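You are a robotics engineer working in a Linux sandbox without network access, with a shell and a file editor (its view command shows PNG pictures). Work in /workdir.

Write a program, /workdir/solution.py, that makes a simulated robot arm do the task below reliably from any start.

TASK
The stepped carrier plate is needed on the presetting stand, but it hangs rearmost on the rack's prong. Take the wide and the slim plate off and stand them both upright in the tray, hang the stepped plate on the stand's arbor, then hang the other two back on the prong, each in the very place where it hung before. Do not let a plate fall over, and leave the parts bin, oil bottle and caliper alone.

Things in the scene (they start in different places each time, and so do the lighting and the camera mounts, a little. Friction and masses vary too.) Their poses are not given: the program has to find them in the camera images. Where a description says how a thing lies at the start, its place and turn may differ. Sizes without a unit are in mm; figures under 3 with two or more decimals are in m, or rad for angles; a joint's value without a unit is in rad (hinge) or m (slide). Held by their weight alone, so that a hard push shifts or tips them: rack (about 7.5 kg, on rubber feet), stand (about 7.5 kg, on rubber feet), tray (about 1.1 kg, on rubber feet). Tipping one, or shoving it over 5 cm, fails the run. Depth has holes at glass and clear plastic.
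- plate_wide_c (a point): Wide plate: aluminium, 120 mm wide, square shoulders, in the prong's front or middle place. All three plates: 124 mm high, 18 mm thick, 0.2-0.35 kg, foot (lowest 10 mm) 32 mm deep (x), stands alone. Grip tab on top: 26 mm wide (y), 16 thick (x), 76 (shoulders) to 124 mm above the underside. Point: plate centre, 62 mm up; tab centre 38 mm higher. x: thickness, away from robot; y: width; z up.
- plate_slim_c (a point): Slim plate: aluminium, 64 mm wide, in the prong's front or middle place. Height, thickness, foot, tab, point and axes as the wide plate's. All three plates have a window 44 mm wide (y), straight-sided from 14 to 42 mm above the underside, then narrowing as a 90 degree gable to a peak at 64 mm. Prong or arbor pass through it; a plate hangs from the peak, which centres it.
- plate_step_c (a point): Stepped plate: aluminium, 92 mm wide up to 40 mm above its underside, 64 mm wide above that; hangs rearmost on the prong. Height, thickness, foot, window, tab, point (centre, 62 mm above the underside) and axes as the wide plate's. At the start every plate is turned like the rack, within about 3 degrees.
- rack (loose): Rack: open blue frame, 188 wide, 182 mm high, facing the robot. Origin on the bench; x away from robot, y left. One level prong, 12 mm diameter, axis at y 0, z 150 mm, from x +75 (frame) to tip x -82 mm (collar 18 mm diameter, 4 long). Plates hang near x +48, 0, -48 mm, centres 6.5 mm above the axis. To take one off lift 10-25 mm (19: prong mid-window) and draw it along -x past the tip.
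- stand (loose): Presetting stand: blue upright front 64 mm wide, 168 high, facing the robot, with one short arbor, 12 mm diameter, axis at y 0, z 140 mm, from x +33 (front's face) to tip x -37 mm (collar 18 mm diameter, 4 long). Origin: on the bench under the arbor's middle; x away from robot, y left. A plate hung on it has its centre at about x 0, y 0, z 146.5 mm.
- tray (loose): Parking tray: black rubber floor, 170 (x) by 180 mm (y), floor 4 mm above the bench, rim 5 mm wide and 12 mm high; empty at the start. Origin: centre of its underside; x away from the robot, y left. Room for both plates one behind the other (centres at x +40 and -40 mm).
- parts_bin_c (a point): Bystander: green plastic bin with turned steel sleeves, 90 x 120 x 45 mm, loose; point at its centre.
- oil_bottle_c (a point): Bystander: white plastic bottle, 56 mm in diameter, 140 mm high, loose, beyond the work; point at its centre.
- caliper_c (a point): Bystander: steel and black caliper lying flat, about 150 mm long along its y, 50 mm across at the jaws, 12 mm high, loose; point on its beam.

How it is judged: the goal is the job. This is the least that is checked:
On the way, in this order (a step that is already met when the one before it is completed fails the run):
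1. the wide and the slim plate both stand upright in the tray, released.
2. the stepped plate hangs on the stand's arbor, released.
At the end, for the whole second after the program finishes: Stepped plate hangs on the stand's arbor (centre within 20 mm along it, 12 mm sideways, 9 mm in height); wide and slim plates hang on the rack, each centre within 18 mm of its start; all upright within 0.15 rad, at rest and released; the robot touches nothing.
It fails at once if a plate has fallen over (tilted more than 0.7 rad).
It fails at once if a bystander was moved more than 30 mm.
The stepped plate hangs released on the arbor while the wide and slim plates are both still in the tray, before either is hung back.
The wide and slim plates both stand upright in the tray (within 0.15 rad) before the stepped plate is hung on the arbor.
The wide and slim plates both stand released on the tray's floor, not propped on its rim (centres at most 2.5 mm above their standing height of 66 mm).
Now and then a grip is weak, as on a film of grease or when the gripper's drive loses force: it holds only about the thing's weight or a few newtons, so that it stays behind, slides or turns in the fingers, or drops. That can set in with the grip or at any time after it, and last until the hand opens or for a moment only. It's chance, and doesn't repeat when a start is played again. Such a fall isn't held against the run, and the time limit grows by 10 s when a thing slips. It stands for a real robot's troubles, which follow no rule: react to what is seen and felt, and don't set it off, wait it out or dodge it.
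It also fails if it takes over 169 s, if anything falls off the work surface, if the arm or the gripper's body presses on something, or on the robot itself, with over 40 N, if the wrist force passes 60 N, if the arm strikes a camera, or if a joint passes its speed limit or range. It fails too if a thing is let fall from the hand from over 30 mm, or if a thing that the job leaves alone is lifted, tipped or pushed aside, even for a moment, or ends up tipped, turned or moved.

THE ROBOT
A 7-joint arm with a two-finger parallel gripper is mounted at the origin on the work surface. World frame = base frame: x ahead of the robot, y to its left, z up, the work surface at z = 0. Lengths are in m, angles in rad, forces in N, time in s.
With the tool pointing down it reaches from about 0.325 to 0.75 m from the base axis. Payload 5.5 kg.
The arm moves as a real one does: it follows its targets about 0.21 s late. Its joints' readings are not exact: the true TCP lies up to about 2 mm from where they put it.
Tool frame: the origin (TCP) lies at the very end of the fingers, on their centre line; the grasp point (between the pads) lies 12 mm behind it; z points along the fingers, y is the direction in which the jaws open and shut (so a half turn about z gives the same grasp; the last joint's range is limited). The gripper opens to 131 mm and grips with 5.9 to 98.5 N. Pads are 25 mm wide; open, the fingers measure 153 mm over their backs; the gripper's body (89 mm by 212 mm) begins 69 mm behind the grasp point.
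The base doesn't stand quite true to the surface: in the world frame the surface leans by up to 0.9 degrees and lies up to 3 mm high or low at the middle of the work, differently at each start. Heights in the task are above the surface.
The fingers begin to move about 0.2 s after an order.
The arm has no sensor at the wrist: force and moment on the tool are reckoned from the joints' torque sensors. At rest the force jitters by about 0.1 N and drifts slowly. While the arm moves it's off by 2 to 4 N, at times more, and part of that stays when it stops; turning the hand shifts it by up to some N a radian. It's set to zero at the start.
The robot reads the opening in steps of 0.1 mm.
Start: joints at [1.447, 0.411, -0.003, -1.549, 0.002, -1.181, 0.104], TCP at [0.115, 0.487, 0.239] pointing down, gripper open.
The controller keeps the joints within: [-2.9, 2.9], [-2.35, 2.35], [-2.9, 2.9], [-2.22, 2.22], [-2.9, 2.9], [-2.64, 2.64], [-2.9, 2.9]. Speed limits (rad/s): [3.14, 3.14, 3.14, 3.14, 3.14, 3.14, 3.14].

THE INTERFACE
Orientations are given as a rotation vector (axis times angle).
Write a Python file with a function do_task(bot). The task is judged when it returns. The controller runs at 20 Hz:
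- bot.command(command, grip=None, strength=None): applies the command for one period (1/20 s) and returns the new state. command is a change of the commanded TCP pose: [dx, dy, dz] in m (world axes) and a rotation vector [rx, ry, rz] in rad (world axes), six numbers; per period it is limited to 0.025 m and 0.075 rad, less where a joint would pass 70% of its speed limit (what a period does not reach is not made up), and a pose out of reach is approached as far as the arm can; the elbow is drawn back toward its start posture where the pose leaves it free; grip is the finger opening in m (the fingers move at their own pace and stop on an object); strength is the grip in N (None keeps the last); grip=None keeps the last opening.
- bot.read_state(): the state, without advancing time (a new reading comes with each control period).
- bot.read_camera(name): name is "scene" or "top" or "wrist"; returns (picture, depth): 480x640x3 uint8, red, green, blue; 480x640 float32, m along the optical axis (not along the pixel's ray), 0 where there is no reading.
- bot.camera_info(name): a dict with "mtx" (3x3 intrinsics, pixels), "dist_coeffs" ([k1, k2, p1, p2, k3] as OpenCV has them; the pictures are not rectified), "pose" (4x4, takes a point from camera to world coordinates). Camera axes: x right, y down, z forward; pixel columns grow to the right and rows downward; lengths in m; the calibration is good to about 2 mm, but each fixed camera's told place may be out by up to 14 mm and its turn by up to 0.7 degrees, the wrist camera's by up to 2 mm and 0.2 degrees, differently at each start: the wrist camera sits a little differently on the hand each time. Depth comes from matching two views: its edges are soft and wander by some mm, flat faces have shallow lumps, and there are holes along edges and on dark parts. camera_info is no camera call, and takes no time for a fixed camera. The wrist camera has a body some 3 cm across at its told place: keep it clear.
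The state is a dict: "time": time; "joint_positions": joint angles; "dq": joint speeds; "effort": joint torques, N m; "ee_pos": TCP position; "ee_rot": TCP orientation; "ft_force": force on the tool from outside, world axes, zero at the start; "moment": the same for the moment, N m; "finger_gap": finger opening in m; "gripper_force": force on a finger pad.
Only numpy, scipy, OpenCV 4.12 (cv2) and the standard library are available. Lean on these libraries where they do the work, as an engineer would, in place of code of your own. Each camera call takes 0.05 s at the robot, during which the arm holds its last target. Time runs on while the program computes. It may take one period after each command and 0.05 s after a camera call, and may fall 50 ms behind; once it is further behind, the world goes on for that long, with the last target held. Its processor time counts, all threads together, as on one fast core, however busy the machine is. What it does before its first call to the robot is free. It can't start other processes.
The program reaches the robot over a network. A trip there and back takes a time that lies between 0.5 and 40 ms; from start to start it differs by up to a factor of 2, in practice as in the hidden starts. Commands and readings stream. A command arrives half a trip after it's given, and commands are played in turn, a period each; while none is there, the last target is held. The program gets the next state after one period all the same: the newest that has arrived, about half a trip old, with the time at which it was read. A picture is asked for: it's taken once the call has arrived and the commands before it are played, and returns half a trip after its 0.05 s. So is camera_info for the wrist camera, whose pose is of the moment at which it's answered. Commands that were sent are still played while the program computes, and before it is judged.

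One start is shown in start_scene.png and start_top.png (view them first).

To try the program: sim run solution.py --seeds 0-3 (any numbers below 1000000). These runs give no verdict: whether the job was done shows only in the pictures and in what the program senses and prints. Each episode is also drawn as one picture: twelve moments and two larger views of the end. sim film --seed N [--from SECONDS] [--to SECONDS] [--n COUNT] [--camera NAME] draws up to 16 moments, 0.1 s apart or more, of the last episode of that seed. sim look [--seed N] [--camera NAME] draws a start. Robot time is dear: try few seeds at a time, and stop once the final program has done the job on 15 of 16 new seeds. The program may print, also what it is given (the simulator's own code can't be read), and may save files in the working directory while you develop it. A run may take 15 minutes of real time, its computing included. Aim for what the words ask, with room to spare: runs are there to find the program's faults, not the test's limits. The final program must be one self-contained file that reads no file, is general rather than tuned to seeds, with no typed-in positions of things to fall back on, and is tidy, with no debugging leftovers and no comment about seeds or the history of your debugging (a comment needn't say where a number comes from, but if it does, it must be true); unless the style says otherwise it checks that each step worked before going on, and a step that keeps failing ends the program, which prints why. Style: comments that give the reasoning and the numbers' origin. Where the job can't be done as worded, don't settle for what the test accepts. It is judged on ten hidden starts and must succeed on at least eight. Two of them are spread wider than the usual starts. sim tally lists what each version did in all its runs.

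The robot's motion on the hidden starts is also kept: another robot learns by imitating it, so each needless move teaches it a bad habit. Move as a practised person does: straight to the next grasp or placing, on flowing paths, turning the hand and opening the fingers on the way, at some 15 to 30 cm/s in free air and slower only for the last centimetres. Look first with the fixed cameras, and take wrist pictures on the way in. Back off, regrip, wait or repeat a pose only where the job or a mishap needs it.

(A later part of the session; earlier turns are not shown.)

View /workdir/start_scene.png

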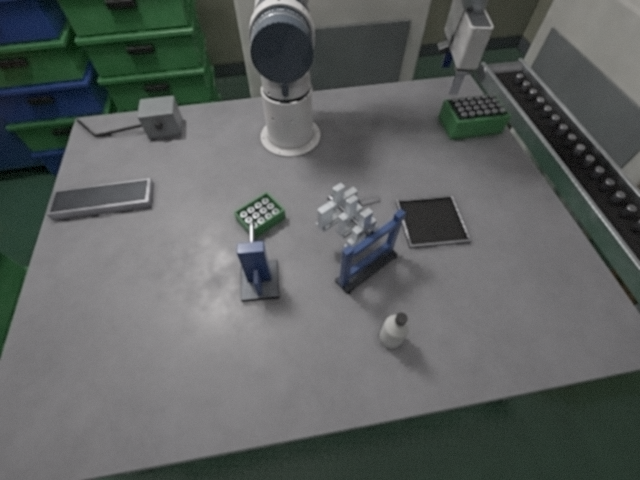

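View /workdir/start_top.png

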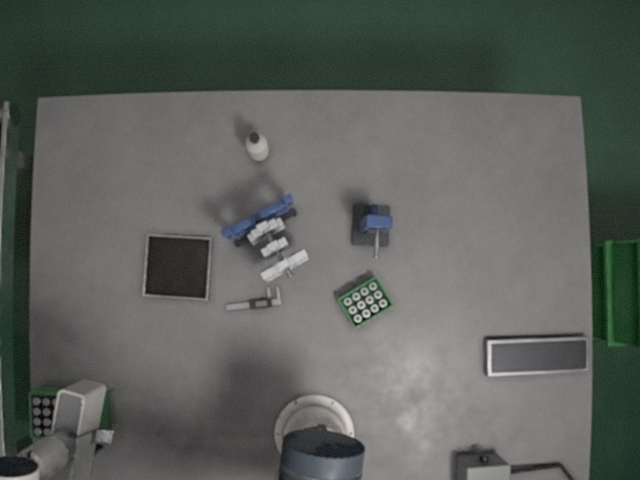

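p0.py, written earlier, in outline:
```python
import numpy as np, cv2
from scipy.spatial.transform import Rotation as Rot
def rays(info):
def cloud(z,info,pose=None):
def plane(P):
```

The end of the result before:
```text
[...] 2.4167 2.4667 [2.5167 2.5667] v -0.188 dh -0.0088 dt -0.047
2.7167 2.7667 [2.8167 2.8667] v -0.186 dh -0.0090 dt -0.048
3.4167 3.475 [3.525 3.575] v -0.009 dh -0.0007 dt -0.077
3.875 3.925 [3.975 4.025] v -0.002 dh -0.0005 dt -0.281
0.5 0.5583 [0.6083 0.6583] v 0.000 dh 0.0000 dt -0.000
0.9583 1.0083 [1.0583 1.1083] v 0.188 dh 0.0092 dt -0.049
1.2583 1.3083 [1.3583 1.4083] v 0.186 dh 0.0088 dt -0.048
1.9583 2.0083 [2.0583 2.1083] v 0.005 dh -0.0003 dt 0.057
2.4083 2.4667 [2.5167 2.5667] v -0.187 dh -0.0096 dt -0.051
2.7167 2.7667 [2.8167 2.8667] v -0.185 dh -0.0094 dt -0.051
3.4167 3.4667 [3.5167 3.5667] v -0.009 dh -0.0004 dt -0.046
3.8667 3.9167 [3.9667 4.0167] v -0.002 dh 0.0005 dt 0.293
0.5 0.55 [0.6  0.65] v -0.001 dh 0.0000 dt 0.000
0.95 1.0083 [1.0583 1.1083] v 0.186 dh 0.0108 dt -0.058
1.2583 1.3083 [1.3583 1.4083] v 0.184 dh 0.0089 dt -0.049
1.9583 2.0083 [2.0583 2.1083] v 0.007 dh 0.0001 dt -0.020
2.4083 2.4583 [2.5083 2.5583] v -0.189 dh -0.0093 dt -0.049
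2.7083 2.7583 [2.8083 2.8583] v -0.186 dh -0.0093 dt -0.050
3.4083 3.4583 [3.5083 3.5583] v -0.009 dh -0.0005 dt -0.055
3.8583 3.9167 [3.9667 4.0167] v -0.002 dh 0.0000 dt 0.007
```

```bash
cd /workdir; cat > k.py <<'E'
import pickle,glob,numpy as np
from p0 import *
from scipy.optimize import least_squares
np.set_printoptions(precision=4,suppress=True,linewidth=200)
Ds=[pickle.load(open(f,'rb')) for f in sorted(glob.glob('data/ex_*'))]
Q=np.array([s['joint_positions'] for D in Ds for s,c in D['log'][::5]]);X=np.array([s['ee_pos'] for D in Ds for s,c in D['log'][::5]])
sg=(1,1,1,-1,1,-1,1)
def basis(Q):
    R=np.tile(np.eye(3),(len(Q),1,1));A=[]
    for i,a in enumerate('zyzyzyz'):
        R=R@Rot.from_euler(a,Q[:,i]*sg[i]).as_matrix()
        if i in(0,2,4,6):A.append(R[:,:,2].ravel())
        if i in(0,2,4): A.append(R[:,:,1].ravel());A.append(R[:,:,0].ravel())
    return np.array(A).T,R
A,_=basis(Q);c=np.linalg.lstsq(A,X.ravel(),rcond=None)[0];print(c,(A@c-X.ravel()).std())
for z in (0.09,0.2,0.26,0.32,0.36):
  for r in (0.28,0.3,0.325,0.72,0.75,0.78,0.8):
    def f(q):
        A,R=basis(np.array([[q[0],q[1],0,q[2],0,q[3],0]]));return np.r_[A@c-[r,0,z],R[0,:2,2]]
    s=least_squares(f,[0,.4,-1.5,-1.2],bounds=([-2,-2.35,-2.22,-2.64],[2,2.35,2.22,2.64]));print(z,r,s.x.round(2),round(np.linalg.norm(s.fun),4))
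E
python3 k.py
```

```text
[ 0.3554  0.1194  0.      0.4363 -0.0977  0.      0.3494 -0.0742 -0.      0.3842] 8.066659384631004e-16
0.09 0.28 [ 0.16  0.28 -2.22 -0.66] 0.0544
0.09 0.3 [ 0.16  0.3  -2.22 -0.63] 0.0369
0.09 0.325 [ 0.16  0.33 -2.22 -0.6 ] 0.0148
0.09 0.72 [ 0.07  1.06 -0.78 -1.3 ] 0.0
0.09 0.75 [ 0.07  1.17 -0.54 -1.43] 0.0
0.09 0.78 [ 0.07  1.42 -0.   -1.72] 0.0014
0.09 0.8 [ 0.07  1.42 -0.   -1.71] 0.0199
0.2 0.28 [ 0.19 -0.01 -2.22 -0.94] 0.0002
0.2 0.3 [ 0.18  0.03 -2.17 -0.94] 0.0
0.2 0.325 [ 0.16  0.09 -2.11 -0.94] 0.0
0.2 0.72 [ 0.07  1.01 -0.58 -1.56] 0.0
0.2 0.75 [ 0.07  1.19 -0.19 -1.76] 0.0
0.2 0.78 [ 0.07  1.28 -0.   -1.85] 0.0238
0.2 0.8 [ 0.07  1.29 -0.   -1.84] 0.0419
0.26 0.28 [ 0.19 -0.1  -2.1  -1.14] 0.0
0.26 0.3 [ 0.18 -0.05 -2.05 -1.14] 0.0
0.26 0.325 [ 0.16  0.01 -2.   -1.13] 0.0
0.26 0.72 [ 0.07  1.03 -0.35 -1.76] 0.0
0.26 0.75 [ 0.07  1.2   0.   -1.93] 0.0153
0.26 0.78 [ 0.07  1.21 -0.   -1.91] 0.0417
0.26 0.8 [ 0.07  1.22  0.   -1.9 ] 0.0593
0.32 0.28 [ 0.19 -0.15 -1.96 -1.33] 0.0
0.32 0.3 [ 0.18 -0.1  -1.92 -1.32] 0.0
0.32 0.325 [ 0.16 -0.04 -1.86 -1.32] 0.0
0.32 0.72 [ 0.07  1.12  0.   -2.02] 0.0119
0.32 0.75 [ 0.07  1.13 -0.   -2.  ] 0.0375
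0.32 0.78 [ 0.07  1.15  0.   -1.98] 0.0632
0.32 0.8 [ 0.07  1.15 -0.   -1.96] 0.0804
0.36 0.28 [ 0.19 -0.17 -1.86 -1.45] 0.0
0.36 0.3 [ 0.18 -0.12 -1.82 -1.44] 0.0
0.36 0.325 [ 0.16 -0.06 -1.76 -1.44] 0.0
0.36 0.72 [ 0.08  1.07  0.   -2.06] 0.0292
0.36 0.75 [ 0.07  1.09  0.   -2.04] 0.0543
0.36 0.78 [ 0.07  1.1  -0.   -2.01] 0.0795
0.36 0.8 [ 0.07  1.11 -0.   -2.  ] 0.0964
```

```bash
cd /workdir; cat > solution.py <<'E'
"""Move the stepped plate from the back of the rack's prong to the presetting stand."""
import itertools
from collections import deque

import cv2
import numpy as np
from scipy.interpolate import CubicSpline
from scipy.optimize import least_squares
from scipy.signal import lfilter
from scipy.spatial.transform import Rotation

DT = 0.05

# ------------------------------------------------------------------ geometry
def boxes(*rows):
    """Axis-aligned boxes from (x0, x1, y0, y1, z0, z1) in mm, as (centres, half sizes) in m."""
    b = np.array(rows, float).reshape(-1, 3, 2) / 1000
    return b.mean(2), (b[..., 1] - b[..., 0]) / 2


def plate_shape(half_low, half_high):
    rows = [(-16, 16, -half_low, half_low, 0, 10), (-9, 9, -half_high, half_high, 10, 76),
            (-8, 8, -13, 13, 70, 124)]
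    if half_low > half_high:
        rows.append((-9, 9, -half_low, half_low, 10, 40))
    return boxes(*rows)


PLATES = {"wide": plate_shape(60, 60), "slim": plate_shape(32, 32), "stepped": plate_shape(46, 32)}
PLATE_HEIGHT = 0.124
TAB_WIDTH = 0.026
HANG = 0.0555
LIFT = 0.019
GRIP_Z = 0.086

RACK = boxes((75, 91, 70, 94, 0, 182), (75, 91, -94, -70, 0, 182), (75, 91, -70, 70, 0, 160),
             (-82, 75, -5, 5, 144, 156))
STAND = boxes((33, 69, -32, 32, 0, 168), (-37, 33, -5, 5, 134, 146), (69, 100, -6, 6, 0, 85))
HAND = boxes((-45, 45, -106, 106, 81, 250), (-15, 15, -48, 48, 0, 81))
TRAY_FLOOR = np.array([0.080, 0.085])

OPEN = 0.056
STRENGTH = 45.0
FAST, BRISK, SLOW = 0.26, 0.13, 0.05
TURN_RATE = 0.9
SMOOTH = 6
CLEARANCE = 0.022
REACH = 0.782


class Failure(Exception):
    pass


class Slip(Exception):
    pass


def matrix(pose):
    x, y, z, yaw, pitch, roll = np.r_[pose, np.zeros(6 - len(pose))]
    T = np.eye(4)
    T[:3, :3] = Rotation.from_euler("ZYX", (yaw, pitch, roll)).as_matrix()
    T[:3, 3] = x, y, z
    return T


def vector(T):
    return np.r_[T[:3, 3], Rotation.from_matrix(T[:3, :3]).as_euler("ZYX")]


def compose(pose, *offset):
    return vector(matrix(pose) @ matrix(offset))


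def relative(frame, pose):
    return vector(np.linalg.inv(matrix(frame)) @ matrix(pose))


def local(pose, points):
    T = matrix(pose)
    return (points - T[:3, 3]) @ T[:3, :3]


def raised(pose, dz):
    return pose + [0, 0, dz, 0, 0, 0]


def distance(shape, points):
    """Signed distance from points, given in the shape's frame, to a union of boxes."""
    q = np.abs(points[:, None] - shape[0]) - shape[1]
    return (np.linalg.norm(np.maximum(q, 0), axis=2) + np.minimum(q.max(2), 0)).min(1)


def thin(points, count):
    return points[np.linspace(0, len(points) - 1, min(count, len(points))).astype(int)]


def fit(shape, points, guess, free, scale=0.0015, count=350):
    points = thin(points, count)
    guess = np.array(guess, float)
    free = list(free)
    unit = np.array([1, 1, 1, 15, 15, 15])[free]

    def pose(step):
        p = guess.copy()
        p[free] += step * unit
        return p

    def residuals(step):
        return np.r_[distance(shape, local(pose(step), points)), 0.1 * step]

    best = least_squares(residuals, np.zeros(len(free)), loss="cauchy", f_scale=scale,
                         x_scale=0.01, ftol=2e-3, max_nfev=12)
    return pose(best.x), np.mean(np.abs(best.fun[:len(points)]) < 0.003)


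# ------------------------------------------------------------------ pictures
def pixel_rays(info, stride):
    u, v = np.meshgrid(np.arange(0., 640, stride), np.arange(0., 480, stride))
    xy = cv2.undistortPoints(np.dstack([u, v]).reshape(-1, 1, 2), info["mtx"], info["dist_coeffs"])
    return np.dstack([xy.reshape(*u.shape, 2), np.ones(u.shape)])


def bench_frame(points):
    keep = np.abs(points[:, 2]) < 0.05
    A = np.c_[points[:, :2], np.ones(len(points))]
    for band in (0.02, 0.01, 0.005, 0.003):
        c = np.linalg.lstsq(A[keep], points[keep, 2], rcond=None)[0]
        keep = np.abs(points[:, 2] - A @ c) < band
    return matrix((0, 0, c[2], 0, -np.arctan(c[0]), np.arctan(c[1])))


def is_blue(rgb):
    r, g, b = np.moveaxis(rgb.astype(np.float32), -1, 0)
    return (b > 1.3 * r) & (b > 1.12 * g) & (b > 25)


def rectangle(xy):
    """Centre, long and short side, and the direction of the long side of the enclosing rectangle."""
    centre, (a, b), angle = cv2.minAreaRect(xy.astype(np.float32))
    return np.array(centre), max(a, b), min(a, b), np.radians(angle) + (0 if a > b else np.pi / 2)


def wrap(angle, period):
    return (angle + period / 2) % period - period / 2


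def blobs(mask, join, least):
    n, label = cv2.connectedComponents(cv2.dilate(mask.astype(np.uint8), np.ones((join, join))))
    label = label * mask
    return [label == i for i in np.flatnonzero(np.bincount(label.ravel())[1:] >= least) + 1]


class Overview:
    def __init__(self, bot):
        self.bot = bot
        info = bot.camera_info("top")
        self.camera, self.rays = info["pose"], pixel_rays(info, 1) @ info["pose"][:3, :3].T
        self.shift = np.zeros(3)

    def look(self):
        self.rgb, depth = self.bot.read_camera("top")
        p = self.rays * depth[..., None] + self.camera[:3, 3]
        self.valid = ((depth > 0) & (p[..., 0] > 0.2) & (p[..., 0] < 0.9) & (np.abs(p[..., 1]) < 0.6))
        bench = bench_frame(p[self.valid][::23])
        eye = self.camera[:3, 3]
        height = (eye - bench[:3, 3]) @ bench[:3, 2]
        self.points = (p - eye) @ bench[:3, :3] + [eye[0], eye[1], height] + self.shift

    def fixtures(self):
        p, z = self.points, self.points[..., 2]
        blue = is_blue(self.rgb)
        found = {}
        for blob in sorted(blobs(self.valid & blue & (z > 0.12) & (z < 0.2), 5, 40), key=np.sum):
            centre, length, _, along = rectangle(p[blob][:, :2])
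            if length > 0.14:
                yaw = wrap(along + np.pi / 2, np.pi)
                found["rack"] = compose((*centre, 0, yaw), -0.083)
                continue
            offset = p[..., :2] - centre
            gap = np.linalg.norm(offset, axis=-1)
            arbor = (self.valid & ~blue & (z > 0.11) & (z < 0.16) & (gap > 0.04) & (gap < 0.09)
                     & (offset[..., 0] < -0.6 * gap))
            yaw = wrap(along + np.pi / 2, np.pi)
            if arbor.sum() > 5:
                x, y = -np.median(offset[arbor], axis=0)
                yaw = np.arctan2(y, x)
            found["stand"] = compose((*centre, 0, yaw), -0.051)
        grey = self.rgb.mean(2)
        dark = (self.valid & (z < 0.02) & (grey < 0.5 * np.median(grey[self.valid]))).astype(np.uint8)
        dark = cv2.morphologyEx(dark, cv2.MORPH_CLOSE, np.ones((3, 3)))
        dark = cv2.morphologyEx(dark, cv2.MORPH_OPEN, np.ones((9, 9)))
        misfit = 0.05
        for blob in blobs(dark > 0, 1, 1000):
            centre, long, short, along = rectangle(p[blob & self.valid][:, :2])
            error = np.abs([short, long] - 2 * TRAY_FLOOR).sum()
            if error < misfit:
                misfit, found["tray"] = error, np.array([*centre, 0.004, wrap(along, np.pi / 2), 0, 0])
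        for name in ("rack", "stand", "tray"):
            if name not in found:
                raise Failure(f"the top camera does not show the {name}")
        return found["rack"], found["stand"], found["tray"]

    def bystanders(self, rack, stand):
        p = self.points
        mask = self.valid & (p[..., 2] > 0.025) & (p[..., 2] < 0.2)
        q = p[mask]
        at_rack, at_stand = np.abs(local(rack, q)), np.abs(local(stand, q) - [0.03, 0, 0])
        mask[mask] = (at_rack[:, :2].max(1) > 0.115) & ((at_stand[:, 0] > 0.09) | (at_stand[:, 1] > 0.06))
        found = []
        for blob in blobs(mask, 3, 60):
            centre, long, short, along = rectangle(p[blob][:, :2])
            half = np.array([[long / 2, short / 2, np.percentile(p[blob][:, 2], 98) / 2]])
            found.append(((half * [0, 0, 1], half + 0.005), np.array([*centre, 0, along, 0, 0])))
        return found


class View:
    """One wrist picture as points in the bench frame, without the hand itself."""

    def __init__(self, arm, rgb, depth, hand):
        self.hand, self.rgb = hand, rgb[::2, ::2]
        kernel = np.ones((3, 3))
        step = cv2.dilate(depth, kernel) - cv2.erode(np.where(depth > 0, depth, np.float32(9)), kernel)
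        depth, step = depth[::2, ::2], step[::2, ::2]
        p = arm.rays * depth[..., None] + arm.camera[:3, 3]
        y = np.abs(p[..., 1])
        own = (p[..., 2] > 0.055) | ((p[..., 2] > -0.005) & (y > arm.gap / 2 - 0.005) & (y < arm.gap / 2 + 0.03))
        self.valid = (depth > 0) & (step < 0.008) & ~own
        T = matrix(hand)
        self.grid = p @ T[:3, :3].T + T[:3, 3]
        self.in_hand, self.points = p[self.valid], self.grid[self.valid]
        self.blue = is_blue(self.rgb[self.valid])


def locate_rack(view, guess):
    q = local(guess, view.points)
    near = (np.abs(q[:, :2]).max(1) < 0.13) & (q[:, 2] > 0.13) & (q[:, 2] < 0.195)
    frame = view.points[near & view.blue & (q[:, 0] > 0.04)]
    if len(frame) < 150 or np.ptp(local(guess, frame)[:, 1]) < 0.17:
        return None
    centre, _, _, along = rectangle(frame[:, :2])
    pose = compose((*centre, guess[2], wrap(along + np.pi / 2, np.pi)), -0.083)
    q = local(pose, view.points)
    prong = view.points[distance((RACK[0][3:], RACK[1][3:]), q) < 0.004]
    pose, share = fit(RACK, np.r_[thin(frame, 250), thin(prong, 100)], pose, range(4))
    return pose if share > 0.7 else None


def locate_stand(view, guess, held):
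    q = local(guess, view.points)
    near = (np.abs(q[:, 0] - 0.015) < 0.085) & (np.abs(q[:, 1]) < 0.06) & (q[:, 2] > 0.13) & (q[:, 2] < 0.18)
    near[near] = distance(held.shape, local(held.grasp, view.in_hand[near])) > 0.012
    top = view.points[near & view.blue & (q[:, 2] > 0.158)]
    arbor = view.points[near & ~view.blue & (q[:, 2] < 0.155) & (q[:, 0] < 0.02) & (np.abs(q[:, 1]) < 0.04)]
    if len(top) < 60 or len(arbor) < 20:
        return None
    x, y = np.median(top[:, :2], axis=0) - np.median(arbor[:, :2], axis=0)
    pose = compose((*np.median(top[:, :2], axis=0), np.median(top[:, 2]) - 0.168, np.arctan2(y, x)), -0.051)
    pose, share = fit(STAND, np.r_[thin(top, 200), thin(arbor, 150)], pose, range(4))
    return pose if share > 0.7 else None


def locate_tray(view, guess):
    q = local(guess, view.grid.reshape(-1, 3)).reshape(view.grid.shape)
    low = view.valid & (np.abs(q[..., 2]) < 0.02)
    outside = (np.abs(q[..., :2]) - TRAY_FLOOR).max(2)
    grey = view.rgb.mean(2)
    floor, bench = low & (outside < -0.02), low & (outside > 0.02) & (outside < 0.06)
    if floor.sum() < 300 or bench.sum() < 300:
        return None
    dark = grey < (np.median(grey[floor]) + np.median(grey[bench])) / 2
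    label = cv2.connectedComponents(dark.astype(np.uint8), connectivity=4)[1]
    rubber = label == np.bincount(label[floor & dark]).argmax()
    rim = cv2.dilate((low & ~dark).astype(np.uint8), np.ones((3, 3))) > 0
    edge = view.grid[rubber & rim & low & (np.abs(outside) < 0.02)]
    if len(edge) < 60:
        return None
    walls = np.zeros((1, 3)), np.array([[*TRAY_FLOOR, 1.0]])
    pose, share = fit(walls, edge, guess, (0, 1, 3), scale=0.004, count=200)
    pose[2] = np.median(view.grid[floor][:, 2])
    return pose if share > 0.5 else None


def locate_plate(view, shape, guess):
    """Pose of an upright plate whose tab lies within about 2 cm of the guess."""
    q = local(guess, view.points)
    near = (np.abs(q[:, 0]) < 0.05) & (np.abs(q[:, 1]) < 0.085) & (q[:, 2] > 0.03) & (q[:, 2] < 0.14)
    q, points = q[near], view.points[near]
    tab = q[(np.abs(q[:, 0]) < 0.024) & (np.abs(q[:, 1]) < 0.035) & (q[:, 2] > 0.105)]
    if len(tab) < 15:
        return None
    tab = tab[tab[:, 2] > np.percentile(tab[:, 2], 80) - 0.004]
    pose = compose(guess, *(np.median(tab, axis=0) - [0, 0, PLATE_HEIGHT]))
    q = local(pose, points)
    pose, share = fit(shape, points[(distance(shape, q) < 0.006) & (q[:, 2] > 0.068)], pose, (0, 1, 2, 3, 5), count=200)
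    return pose if share > 0.7 else None


def locate_held(view, shape):
    """Pose of the plate in the hand's frame, or None if no tab is between the fingers."""
    p = view.in_hand
    p = p[(np.abs(p[:, 0]) < 0.1) & (np.abs(p[:, 1]) < 0.065) & (p[:, 2] > -0.13)]
    tab = p[(np.abs(p[:, 0]) < 0.035) & (np.abs(p[:, 1]) < 0.008) & (p[:, 2] > -0.004)]
    if len(tab) < 10:
        return None
    top = np.median(tab[tab[:, 2] > np.percentile(tab[:, 2], 90) - 0.003], axis=0) * [1, 0, 1]
    p = thin(p, 500)
    poses = [compose((*top, 0, pitch), 0, 0, -PLATE_HEIGHT) for pitch in np.linspace(-0.6, 0.6, 17)]
    gaps = np.abs([distance(shape, local(pose, p)) for pose in poses])
    best = np.minimum(gaps, 0.005).sum(1).argmin()
    return fit(shape, p[gaps[best] < 0.006], poses[best], (0, 1, 2, 4), count=250)[0]


# ------------------------------------------------------------------ motion
def upright(shape, pose):
    """A placed shape as rows of (x, y, z, yaw, half sizes), for the clearance test."""
    T = matrix(pose)
    half = shape[1] @ np.abs(matrix((0, 0, 0, 0, *pose[4:]))[:3, :3]).T
    return np.c_[shape[0] @ T[:3, :3].T + T[:3, 3], np.full(len(half), pose[3]), half]


def clearance(poses, mover, obstacles):
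    """Gap between the mover at each pose and each obstacle box, by separating axes."""
    x, y, z, yaw = (poses[:, i, None, None] for i in range(4))
    mx, my, mz, _, ma, mb, mh = mover.T[:, None, :, None]
    ox, oy, oz, oyaw, oa, ob, oh = obstacles.T
    c, s, oc, os = np.cos(yaw), np.sin(yaw), np.cos(oyaw), np.sin(oyaw)
    dx, dy = x + c * mx - s * my - ox, y + s * mx + c * my - oy
    rc, rs = np.abs(c * oc + s * os), np.abs(s * oc - c * os)
    gaps = [np.abs(dx * c + dy * s) - ma - oa * rc - ob * rs, np.abs(dy * c - dx * s) - mb - oa * rs - ob * rc,
            np.abs(dx * oc + dy * os) - oa - ma * rc - mb * rs, np.abs(dy * oc - dx * os) - ob - ma * rs - mb * rc,
            np.abs(z + mz - oz) - mh - oh]
    return np.max(gaps, axis=0).min(1)


def radial_range(z):
    return np.maximum(0.30, 0.345 - 0.5 * (z - 0.09)), np.sqrt(REACH ** 2 - (z + 0.029) ** 2)


def reach_margin(poses):
    r = np.hypot(poses[:, 0], poses[:, 1])
    inner, outer = radial_range(poses[:, 2])
    return np.minimum(r - inner, outer - r)


def segment(start, goal, speed):
    d = goal - start
    steps = max(1, round(max(np.linalg.norm(d[:3]) / speed, np.linalg.norm(d[3:]) / TURN_RATE) / DT))
    return start + d * np.arange(1, steps + 1)[:, None] / steps


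def plan(start, goal, mover, obstacles):
    d = goal - start
    side = np.r_[-d[1], d[0], 0, 0, 0, 0] / max(np.hypot(*d[:2]), 1e-6)
    routes = [np.array([start, goal])]
    base = max(start[2], goal[2])
    for (a, b), rise, bulge in itertools.product(((0.3, 0.7), (0, 0.7), (0.3, 1), (0, 1)),
                                                 (0, 0.025, 0.05, 0.08, 0.11, 0.15), (0, 0.05, -0.05, 0.11, -0.11)):
        via = start + np.outer((a, b), d) + bulge * side
        via[:, 2] = base + rise
        routes.append(np.vstack([start, via, goal]))
    routes = sorted(routes, key=lambda r: np.linalg.norm(np.diff(r[:, :3], axis=0), axis=1).sum())

    def margins(poses):
        return np.c_[clearance(poses, mover, obstacles), reach_margin(poses) + CLEARANCE]

    at_start, at_goal = margins(np.array([start, goal])) - 0.004
    best, least = None, -np.inf
    for route in routes:
        path = np.vstack([segment(a, b, FAST) for a, b in zip(route, route[1:])] + [goal] * (SMOOTH + 2))
        path = start + lfilter(np.full(SMOOTH, 0.35 / SMOOTH), (1, -0.65), path - start, axis=0)[::2]
        from_start, from_goal = (np.linalg.norm(path[:, :3] - end[:3], axis=1)[:, None] for end in (start, goal))
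        need = np.minimum(CLEARANCE, np.minimum(at_start + 0.1 * from_start, at_goal + 0.1 * from_goal))
        spare = (margins(path) - need).min()
        if spare > least:
            best, least = route, spare
        if spare >= 0:
            break
    if least < -CLEARANCE / 2:
        raise Failure("no clear path")
    return best[1:]


class Arm:
    FLIP = np.diag([1., -1, -1, 1])

    def __init__(self, bot):
        self.bot = bot
        self.state = bot.read_state()
        info = bot.camera_info("wrist")
        self.bench = np.eye(4)
        self.camera = np.linalg.inv(matrix(self.pose)) @ info["pose"]
        self.rays = pixel_rays(info, 2) @ self.camera[:3, :3].T
        self.sent = matrix((0.115, 0.487, 0.239, self.pose[3]))
        rgb, depth = bot.read_camera("wrist")
        self.bench = bench_frame(View(self, rgb, depth, self.pose).points[::7])
        self.target = vector(np.linalg.inv(self.bench) @ self.sent)
        self.recent = deque([self.target] * SMOOTH, SMOOTH)
        self.history = deque(maxlen=6)
        self.opening, self.strength = None, STRENGTH
        self.watch = None

    @property
    def pose(self):
        T = np.eye(4)
        T[:3, :3] = Rotation.from_rotvec(self.state["ee_rot"]).as_matrix()
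        T[:3, 3] = self.state["ee_pos"]
        return vector(np.linalg.inv(self.bench) @ T @ self.FLIP)

    @property
    def gap(self):
        return self.state["finger_gap"]

    def note(self, state):
        self.state = state
        if not self.history or state["time"] > self.history[-1][0] + 0.01:
            self.history.append((state["time"], self.pose))

    def step(self):
        self.recent.append(self.target)
        pose = np.mean(self.recent, axis=0)
        r = np.hypot(*pose[:2])
        pose[:2] *= min(r, radial_range(pose[2])[1]) / r
        T = self.bench @ matrix(pose)
        turn = Rotation.from_matrix(T[:3, :3] @ self.sent[:3, :3].T).as_rotvec()
        self.note(self.bot.command(np.r_[T[:3, 3] - self.sent[:3, 3], turn], self.opening, self.strength))
        self.sent = T
        if self.watch:
            self.watch()

    def move(self, goal, speed):
        for self.target in segment(self.target, goal, speed):
            self.step()

    def wait(self, steps):
        for _ in range(steps):
            self.step()

    def settle(self, within):
        for _ in range(SMOOTH + 10):
            if np.linalg.norm(self.pose[:3] - self.target[:3]) < within:
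                break
            self.step()

    def look(self):
        rgb, depth = self.bot.read_camera("wrist")
        self.note(self.bot.read_state())
        times, poses = zip(*self.history)
        view = View(self, rgb, depth, CubicSpline(times, poses)(self.state["time"] - DT))
        self.step()
        return view


# ------------------------------------------------------------------ the job
class Peg:
    def __init__(self, shape, pose, height, tip):
        self.shape, self.pose, self.height, self.tip = shape, pose, height, tip

    def plate_at(self, x, lift=0.0):
        return compose(self.pose, x, 0, self.height - HANG + lift)

    def entry(self):
        return self.plate_at(self.tip - 0.033, LIFT)


class Plate:
    def __init__(self, name, pose, peg):
        self.name, self.shape, self.pose, self.peg = name, PLATES[name], pose, peg
        self.home = relative(peg.pose, pose)[0]
        self.grasp = np.array([0, 0, -GRIP_Z, 0, 0, 0])
        self.slot = None

    def hand_for(self, pose):
        return vector(matrix(pose) @ np.linalg.inv(matrix(self.grasp)))


class Job:
    def __init__(self, bot):
        self.top = Overview(bot)
        self.top.look()
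        rack, stand, self.tray = self.top.fixtures()
        self.rack, self.stand = Peg(RACK, rack, 0.150, -0.082), Peg(STAND, stand, 0.140, -0.037)
        self.others = self.top.bystanders(rack, stand)
        self.arm = Arm(bot)
        self.plates, self.held = [], None

    def obstacles(self, plates):
        things = [(self.rack.shape, self.rack.pose), (self.stand.shape, self.stand.pose)] + self.others + plates
        return np.vstack([upright(*thing) for thing in things])

    def route(self, start, goal):
        mover = upright(HAND, np.zeros(6))
        if self.held:
            mover = np.r_[mover, upright(self.held.shape, self.held.grasp)]
        plates = [(p.shape, p.pose) for p in self.plates if p is not self.held]
        if not self.plates:
            plates = [(PLATES["wide"], self.rack.plate_at(x)) for x in (-0.048, 0, 0.048)]
        return plan(start, goal, mover, self.obstacles(plates))

    def follow(self, route):
        for pose in route:
            self.arm.move(pose, FAST)

    def sight(self, what, locate):
        for _ in range(3):
            found = locate(self.arm.look())
            if found is not None:
                return found
            self.arm.wait(3)
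        raise Failure(f"the wrist camera does not show the {what}")

    def survey(self):
        arm = self.arm
        arm.opening = OPEN
        self.follow(self.route(arm.target, compose(self.rack.pose, -0.048, 0, 0.30)))
        arm.move(raised(arm.target, -0.015), BRISK)
        rough = self.rack.pose
        self.plates = self.sight("rack with three plates", self.read_rack)
        shift = np.r_[(compose(self.rack.pose, 0.083) - compose(rough, 0.083))[:2], 0, 0, 0, 0]
        self.top.shift = shift[:3]
        self.stand.pose, self.tray = self.stand.pose + shift, self.tray + shift
        self.others = [(shape, pose + shift) for shape, pose in self.others]

    def read_rack(self, view):
        pose = locate_rack(view, self.rack.pose)
        if pose is None:
            return None
        self.rack.pose = pose
        q = local(pose, view.points)
        shoulders = q[(np.abs(q[:, 2] - 0.17) < 0.008) & (np.abs(np.abs(q[:, 1]) - 0.05) < 0.01), 0]
        wide_in_front = np.sum(np.abs(shoulders + 0.048) < 0.02) > np.sum(np.abs(shoulders) < 0.02)
        names = ("wide", "slim", "stepped") if wide_in_front else ("slim", "wide", "stepped")
        plates = []
        for name, x in zip(names, (-0.048, 0, 0.048)):
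            self.arm.move(raised(self.arm.target, -0.004), BRISK)
            found = locate_plate(view, PLATES[name], self.rack.plate_at(x))
            if found is None:
                return None
            plates.append(Plate(name, found, self.rack))
        return plates

    def choose_slots(self):
        front, middle, rear = self.plates
        options = []
        for turn, x, y0, y1 in itertools.product((0, np.pi / 2, -np.pi / 2), (0.04, -0.04), (0, 1, -1), (0, 1, -1)):
            slots = []
            for plate, along, side in ((front, x, y0), (middle, -x, y1)):
                room = 0.068 - plate.shape[1][0, 1]
                slots.append(compose((0, 0, 0, turn), along, side * room))
            options.append((0.008 * abs(turn) + 0.001 * (x < 0) + 0.002 * (abs(y0) + abs(y1)), slots))
        hand = upright(HAND, np.zeros(6))

        def sweep(plate, a, b, obstacles):
            poses = raised(np.linspace(a, b, 5), GRIP_Z)
            return clearance(poses, np.r_[hand, upright(plate.shape, plate.grasp)], obstacles).min()

        fixed = [self.obstacles([(p.shape, p.pose) for p in self.plates[i + 1:]]) for i in (0, 1)]
        best = -np.inf
        for cost, slots in sorted(options, key=lambda option: option[0]):
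            if CLEARANCE - cost <= best:
                break
            poses = np.array([compose(self.tray, *slot) for slot in slots])
            parked = [upright(p.shape, pose) for p, pose in zip(self.plates, poses)]
            gaps = [sweep(p, pose, raised(pose, 0.12), near) for p, pose, near in zip(self.plates, poses, fixed)]
            gaps += [sweep(middle, self.rack.entry(), middle.pose, parked[0]),
                     sweep(rear, self.rack.entry(), rear.pose, np.vstack(parked)),
                     sweep(rear, self.stand.entry(), self.stand.plate_at(0), np.vstack(parked)),
                     reach_margin(raised(poses, GRIP_Z)).min() + CLEARANCE - 0.01]
            score = min(CLEARANCE, *gaps) - cost
            if score > best:
                best, (front.slot, middle.slot) = score, slots
        self.slot_score = best

    def grasp_pose(self, plate):
        yaw = plate.peg.pose[3] if plate.peg else plate.pose[3]
        return np.r_[compose(plate.pose, 0, 0, GRIP_Z + 0.012)[:3] - [0, 0, 0.012], yaw, 0, 0]

    def approach(self, plate):
        arm = self.arm
        self.follow(self.route(arm.target, raised(self.grasp_pose(plate), 0.075)))
        arm.move(raised(arm.target, -0.015), BRISK)
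        plate.pose = self.sight(f"{plate.name} plate", lambda view: locate_plate(view, plate.shape, plate.pose))

    def grip(self, plate):
        arm = self.arm
        goal = self.grasp_pose(plate)
        arm.move(raised(goal, min(0.045, arm.target[2] - goal[2])), BRISK)
        arm.move(goal, BRISK)
        arm.settle(0.008)
        arm.opening = 0.0
        arm.step()
        if plate.slot is None and plate is self.plates[0]:
            self.choose_slots()
        for _ in range(25):
            before = arm.gap
            arm.step()
            if arm.gap < TAB_WIDTH + 0.004 and abs(arm.gap - before) < 0.0003:
                break
        if abs(arm.gap - TAB_WIDTH) > 0.003:
            raise Failure("missed the tab")
        plate.grasp = np.array([0, 0, -GRIP_Z, 0, 0, 0])
        self.held = plate

    def check(self):
        view = self.arm.look()
        grasp = locate_held(view, self.held.shape)
        if grasp is None:
            raise Failure("plate lost")
        if abs(grasp[4]) < 0.05:
            grasp = np.r_[compose(grasp, 0, 0, 0.08)[:3] - [0, 0, 0.08], 0, 0, 0]
        self.held.grasp = grasp
        return view

    def take(self, plate):
        arm = self.arm
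        if plate.peg:
            x = relative(plate.peg.pose, plate.pose)[0]
            arm.move(plate.hand_for(plate.peg.plate_at(x, LIFT)), 0.08)
            arm.wait(4)
            self.check()
            arm.move(plate.hand_for(plate.peg.entry()), BRISK)
        else:
            arm.move(raised(arm.target, 0.04), BRISK)
            self.check()
        plate.peg = None

    def release(self, plate, pose, peg):
        arm = self.arm
        arm.settle(0.002)
        arm.opening = OPEN
        self.held, plate.pose, plate.peg = None, pose, peg
        for _ in range(20):
            arm.step()
            if arm.gap > TAB_WIDTH + 0.006:
                break
        arm.move(raised(arm.target, 0.065), 0.18)
        plate.pose = self.sight(f"{plate.name} plate", lambda view: locate_plate(view, plate.shape, pose))

    def park(self, plate):
        arm = self.arm

        def spot(lift):
            return plate.hand_for(raised(compose(self.tray, *plate.slot), lift))

        self.follow(self.route(arm.target, spot(0.07)))
        arm.move(spot(0.05), BRISK)
        tray = locate_tray(self.check(), self.tray)
        if tray is not None:
            self.tray = tray
        arm.move(spot(0.012), BRISK)
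        arm.move(spot(0), SLOW)
        self.release(plate, compose(self.tray, *plate.slot), None)

    def hang(self, plate, peg, x):
        arm = self.arm
        self.follow(self.route(arm.target, plate.hand_for(compose(peg.entry(), -0.008))))
        arm.move(plate.hand_for(peg.entry()), SLOW)
        arm.settle(0.015)
        view = self.check()
        if peg is self.stand:
            pose = locate_stand(view, peg.pose, plate)
            peg.pose = pose if pose is not None else self.sight("stand", lambda v: locate_stand(v, peg.pose, plate))
        arm.move(plate.hand_for(compose(peg.entry(), 0.008)), 0.08)
        arm.move(plate.hand_for(peg.plate_at(x, LIFT)), BRISK)
        arm.move(plate.hand_for(peg.plate_at(x, 0.001)), SLOW)
        self.release(plate, peg.plate_at(x), peg)

    def run(self):
        self.survey()
        front, middle, rear = self.plates
        steps = [(front, None, 0), (middle, None, 0), (rear, self.stand, 0),
                 (middle, self.rack, middle.home), (front, self.rack, front.home)]
        for i, (plate, peg, x) in enumerate(steps):
            if i:
                self.approach(plate)
            self.grip(plate)
            self.take(plate)
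            if peg:
                self.hang(plate, peg, x)
            else:
                self.park(plate)
        self.arm.settle(0.003)


def do_task(bot):
    try:
        Job(bot).run()
    except Failure as why:
        print("Stopped:", why)
E
cat > dbg_tail.py <<'E'

# ---- development wrapper
import pickle,time,traceback
np.set_printoptions(precision=4,suppress=True,linewidth=200)
_D={'log':[],'shots':[],'ev':[]};_J=[None]
def _t(): return _J[0].read_state()['time']
def _P(*a):
    s=f'{_t():6.2f} '+' '.join(str(x) for x in a);_D['ev'].append(s)
def _wrap(n):
    f=globals()[n]
    def g(*a,**k):
        t=time.process_time();r=f(*a,**k)
        _P('   ',n,r if not isinstance(r,np.ndarray) or r.ndim==1 else r[:,:4].round(3).tolist(),'%dms'%(1e3*(time.process_time()-t)));return r
    globals()[n]=g
for _n in [n for n in list(globals()) if n.startswith('locate_')]+['plan']: _wrap(_n)
def _wm(c,n):
    f=getattr(c,n)
    def g(s,*a,**k):
        _P(n,*[getattr(x,'name','') for x in a]);_D['job']=s
        try: return f(s,*a,**k)
        except Exception as e: _P('!!',n,repr(e));raise
    setattr(c,n,g)
for _n in 'survey approach grip take release park hang choose_slots recover set_down find right'.split():
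    if hasattr(Job,_n): _wm(Job,_n)
_vi=View.__init__
def _v(s,arm,rgb,depth,hand):
    _vi(s,arm,rgb,depth,hand);_D['shots'].append((_t(),rgb,depth,hand,arm.gap));_D['cam']=(arm.camera,arm.rays)
View.__init__=_v
_st=Arm.step
def _s(s):
    _D['log'].append((s.state,s.pose,np.mean(s.recent,axis=0),s.opening));_st(s)
Arm.step=_s
_do=do_task
def do_task(bot):
    _J[0]=bot
    try: _do(bot)
    except BaseException as e:
        print(traceback.format_exc())
    finally:
        j=_D.pop('job',None);name=f'data/r_{int(time.time()*1000)%10**9}'
        if j:
            _D['top']=(j.top.rgb,j.top.points.astype(np.float32),j.top.valid)
            _D['fix']=(j.rack.pose,j.stand.pose,j.tray,j.others)
            for p in j.plates: print(p.name,'home %.4f'%p.home,'rel',relative((p.peg or j.rack).pose,p.pose),'slot',None if p.slot is None else p.slot[[0,1,3]])
        for e in _D['ev']:
            if '!!' in e or 'None' in e: print(e)
        pickle.dump(_D,open(name+'.pkl','wb'));open(name+'.txt','w').write('\n'.join(_D['ev'])+'\n');print(name)
E
cat > go.sh <<'E'
cat solution.py $2 dbg_tail.py > dbg.py; sim run dbg.py --seeds $1
E
bash go.sh 0-1; for f in data/r_*.txt; do cat $f; done
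```

```text
seed 0: ran (48.84 s, 0.05 s of it while the program computed)
  peaks (forces smoothed over 0.04 s; joint_speed as a share of its limit): {'wrist_N': 8.94, 'joint_speed': 0.34}
  printed:
    slim home -0.0523 rel [-0.0519  0.0071  0.0948  0.0035  0.      0.0822] slot [0.04 0.   0.  ]
    wide home -0.0036 rel [-0.0039  0.0018  0.095  -0.0065  0.      0.0071] slot [-0.04  0.    0.  ]
    stepped home 0.0458 rel [ 0.0003  0.0012  0.0849 -0.0157  0.     -0.0128] slot None
    data/r_215387991
seed 1: ran (43.16 s, 0.11 s of it while the program computed)
  peaks (forces smoothed over 0.04 s; joint_speed as a share of its limit): {'wrist_N': 13.07, 'joint_speed': 0.31}
  printed:
    wide home -0.0499 rel [-0.0496  0.0005  0.0955  0.0119  0.     -0.0197] slot [0.04 0.   0.  ]
    slim home -0.0019 rel [-0.0014  0.0027  0.0944  0.0042  0.      0.0029] slot [-0.04  0.    0.  ]
    stepped home 0.0500 rel [0.0012 0.0029 0.0842 0.0184 0.     0.0426] slot None
      7.91     locate_tray None 16ms
     15.27     locate_tray None 13ms
    data/r_215381516
seed 0 drawn, picture: /workdir/pics/film_15_0.png
seed 1 drawn, picture: /workdir/pics/film_15_1.png
2 run
  0.16 survey
  0.16     plan [[0.526, -0.213, 0.3, -0.054]] 2ms
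  3.51     locate_rack [ 0.5537 -0.2191 -0.0038 -0.0789  0.      0.    ] 18ms
  3.56     locate_plate [ 0.5039 -0.2156  0.091  -0.0806  0.     -0.0034] 10ms
  3.61     locate_plate [ 0.552  -0.2173  0.0908 -0.1306  0.      0.0103] 8ms
  3.66     locate_plate [ 0.6036 -0.2222  0.0907 -0.0824  0.     -0.0026] 7ms
  3.66 grip wide
  4.86 choose_slots
  5.26 take wide
  5.81     locate_held [ 0.0032 -0.0009 -0.0837  0.     -0.0051  0.    ] 16ms
  6.31 park wide
  6.31     plan [[0.417, -0.103, 0.193, -0.05], [0.455, 0.018, 0.193, -0.01], [0.531, 0.094, 0.158, 0.019]] 5ms
  7.91     locate_held [ 0.0033  0.0001 -0.0838  0.     -0.0059  0.    ] 11ms
  7.91     locate_tray None 16ms
  8.46 release wide  
  9.62     locate_plate [0.5342 0.0949 0.0013 0.0238 0.     0.0006] 11ms
  9.62 approach slim
  9.62     plan [[0.537, -0.0, 0.252, -0.01], [0.545, -0.125, 0.252, -0.05], [0.552, -0.218, 0.252, -0.079]] 3ms
 11.17     locate_plate [ 0.5547 -0.2177  0.0909 -0.0912  0.      0.0024] 11ms
 11.17 grip slim
 12.42 take slim
 12.97     locate_held [ 0.0013 -0.0001 -0.0865  0.      0.0001  0.    ] 10ms
 13.87 park slim
 13.87     plan [[0.452, 0.092, 0.161, 0.019]] 3ms
 15.27     locate_held [ 0.0007  0.0012 -0.086   0.      0.0067  0.    ] 15ms
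 15.27     locate_tray None 13ms
 15.82 release slim  
 16.98     locate_plate [0.453  0.0902 0.0014 0.0028 0.     0.0028] 11ms
 16.98 approach stepped
 16.98     plan [[0.498, -0.003, 0.252, -0.01], [0.558, -0.128, 0.252, -0.05], [0.604, -0.222, 0.252, -0.079]] 4ms
 18.68     locate_plate [ 0.6048 -0.2214  0.0912 -0.0913  0.     -0.0037] 9ms
 18.68 grip stepped
 19.93 take stepped
 20.48     locate_held [ 0.0026  0.005  -0.0866  0.      0.0004  0.    ] 18ms
 21.77 hang stepped  
 21.77     plan [[0.427, -0.043, 0.246, -0.089], [0.479, 0.17, 0.246, -0.103], [0.566, 0.319, 0.19, -0.114]] 7ms
 24.52     locate_held [ 0.0021  0.002  -0.0866  0.      0.006   0.    ] 25ms
 24.52     locate_stand [ 0.6492  0.3044 -0.0024 -0.0508  0.      0.    ] 11ms
 25.57 release stepped  
 26.88     locate_plate [ 0.6506  0.3073  0.0818 -0.0324  0.      0.0426] 11ms
 26.88 approach slim
 26.88     plan [[0.588, 0.239, 0.235, -0.035], [0.511, 0.154, 0.235, -0.013], [0.453, 0.09, 0.162, 0.003]] 7ms
 28.33     locate_plate [ 0.453   0.0901  0.002   0.0248  0.     -0.0082] 7ms
 28.33 grip slim
 29.63 take slim
 30.03     locate_held [ 0.0002  0.0038 -0.0862  0.     -0.0026  0.    ] 19ms
 30.03 hang slim  
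 30.03     plan [[0.431, -0.213, 0.196, -0.079]] 5ms
 31.68     locate_held [-0.0009  0.0004 -0.0857  0.      0.008   0.    ] 15ms
 32.93 release slim  
 34.14     locate_plate [ 0.5525 -0.2163  0.0906 -0.0748  0.      0.0029] 11ms
 34.14 approach wide
 34.14     plan [[0.547, -0.125, 0.242, -0.048], [0.54, 0.001, 0.242, -0.007], [0.534, 0.095, 0.162, 0.024]] 1ms
 35.69     locate_plate [0.5347 0.0933 0.0017 0.0159 0.     0.0002] 5ms
 35.69 grip wide
 36.94 take wide
 37.34     locate_held [-0.0002  0.0009 -0.0865  0.     -0.006   0.    ] 15ms
 37.34 hang wide  
 37.34     plan [[0.456, 0.018, 0.196, -0.013], [0.415, -0.103, 0.196, -0.05], [0.432, -0.21, 0.196, -0.079]] 6ms
 39.19     locate_held [-0.0007 -0.     -0.0864  0.      0.0011  0.    ] 7ms
 40.09 release wide  
 41.30     locate_plate [ 0.5043 -0.2147  0.0917 -0.067   0.     -0.0197] 7ms
  0.16 survey
  0.16     plan [[0.516, 0.397, 0.3, -0.214]] 4ms
  2.11     locate_rack [ 0.5457  0.3892 -0.0012 -0.2372  0.      0.    ] 18ms
  2.16     locate_plate [ 0.4952  0.4029  0.0934 -0.2066  0.      0.0049] 12ms
  2.21     locate_plate [ 0.5425  0.3912  0.0938 -0.2407  0.      0.0036] 14ms
  2.26     locate_plate [ 0.5902  0.3785  0.0939 -0.2259  0.      0.0026] 14ms
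  2.26 grip slim
  3.41 choose_slots
  3.81 take slim
  4.36     locate_held [ 0.0015 -0.     -0.0836  0.     -0.0058  0.    ] 11ms
  4.86 park slim
  4.86     plan [[0.386, 0.398, 0.196, -0.237], [0.534, 0.018, 0.196, -0.184], [0.644, -0.127, 0.158, -0.161]] 8ms
  7.56     locate_held [ 0.0014  0.0002 -0.0833  0.     -0.004   0.    ] 15ms
  7.56     locate_tray [ 0.6071 -0.1102  0.0032 -0.1592  0.      0.    ] 15ms
  8.11 release slim  
  9.26     locate_plate [ 0.648  -0.1159  0.0031 -0.1551  0.      0.001 ] 9ms
  9.26 approach wide
  9.26     plan [[0.615, 0.036, 0.255, -0.183], [0.573, 0.239, 0.255, -0.214], [0.542, 0.391, 0.255, -0.237]] 3ms
 11.57     locate_plate [ 0.5465  0.3931  0.0937 -0.2341  0.      0.0037] 16ms
 11.57 grip wide
 12.82 take wide
 13.37     locate_held [-0.0004 -0.001  -0.0863  0.     -0.0085  0.    ] 18ms
 14.27 park wide
 14.27     plan [[0.387, 0.405, 0.199, -0.237], [0.48, 0.041, 0.199, -0.183], [0.569, -0.103, 0.159, -0.159]] 6ms
 16.82     locate_held [-0.0005  0.     -0.0862  0.     -0.009   0.    ] 18ms
 16.82     locate_tray [ 0.6077 -0.1112  0.0032 -0.1588  0.      0.    ] 13ms
 17.37 release wide  
 18.52     locate_plate [ 0.5689 -0.1051  0.003  -0.1579  0.      0.0019] 7ms
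 18.52 approach stepped
 18.52     plan [[0.59, 0.378, 0.255, -0.237]] 3ms
 20.62     locate_plate [ 0.5929  0.3856  0.0943 -0.2588  0.      0.0142] 14ms
 20.62 grip stepped
 21.88 take stepped
 22.43     locate_held [-0.0003 -0.     -0.0865  0.     -0.0038  0.    ] 15ms
 23.68 hang stepped  
 23.68     plan [[0.313, 0.2, 0.199, -0.138], [0.297, -0.097, 0.199, -0.006], [0.395, -0.325, 0.19, 0.093]] 15ms
 27.23     locate_held [-0.0005 -0.0017 -0.0864  0.     -0.0027  0.    ] 20ms
 27.23     locate_stand [ 0.4793 -0.3051 -0.002   0.0621  0.      0.    ] 12ms
 28.38 release stepped  
 29.52     locate_plate [ 0.4796 -0.3039  0.0829  0.0464  0.     -0.0128] 9ms
 29.52 approach wide
 29.52     plan [[0.507, -0.244, 0.235, -0.004], [0.542, -0.165, 0.235, -0.092], [0.569, -0.105, 0.164, -0.158]] 3ms
 30.68     locate_plate [ 0.5685 -0.1068  0.0029 -0.1531  0.     -0.    ] 11ms
 30.68 grip wide
 31.93 take wide
 32.33     locate_held [ 0.0006  0.0004 -0.0859  0.     -0.0074  0.    ] 11ms
 32.33 hang wide  
 32.33     plan [[0.477, 0.037, 0.198, -0.178], [0.378, 0.405, 0.198, -0.237], [0.426, 0.418, 0.198, -0.237]] 8ms
 35.18     locate_held [ 0.0002  0.0014 -0.0861  0.     -0.0006  0.    ] 16ms
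 36.43 release wide  
 37.98     locate_plate [ 0.5422  0.3919  0.0938 -0.2437  0.      0.0071] 11ms
 37.98 approach slim
 37.98     plan [[0.574, 0.237, 0.245, -0.213], [0.616, 0.035, 0.245, -0.18], [0.648, -0.116, 0.164, -0.155]] 3ms
 40.23     locate_plate [ 0.6468 -0.1161  0.0032 -0.1692  0.      0.0011] 7ms
 40.23 grip slim
 41.48 take slim
 41.88     locate_held [ 0.0014  0.0011 -0.0863  0.     -0.009   0.    ] 14ms
 41.88 hang slim  
 41.88     plan [[0.534, 0.025, 0.199, -0.19], [0.379, 0.398, 0.199, -0.237], [0.425, 0.417, 0.199, -0.237]] 10ms
 44.89     locate_held [ 0.0001  0.0006 -0.0859  0.      0.008   0.    ] 20ms
 45.74 release slim  
 47.04     locate_plate [ 0.4969  0.4083  0.0937 -0.2337  0.      0.0822] 13ms
```

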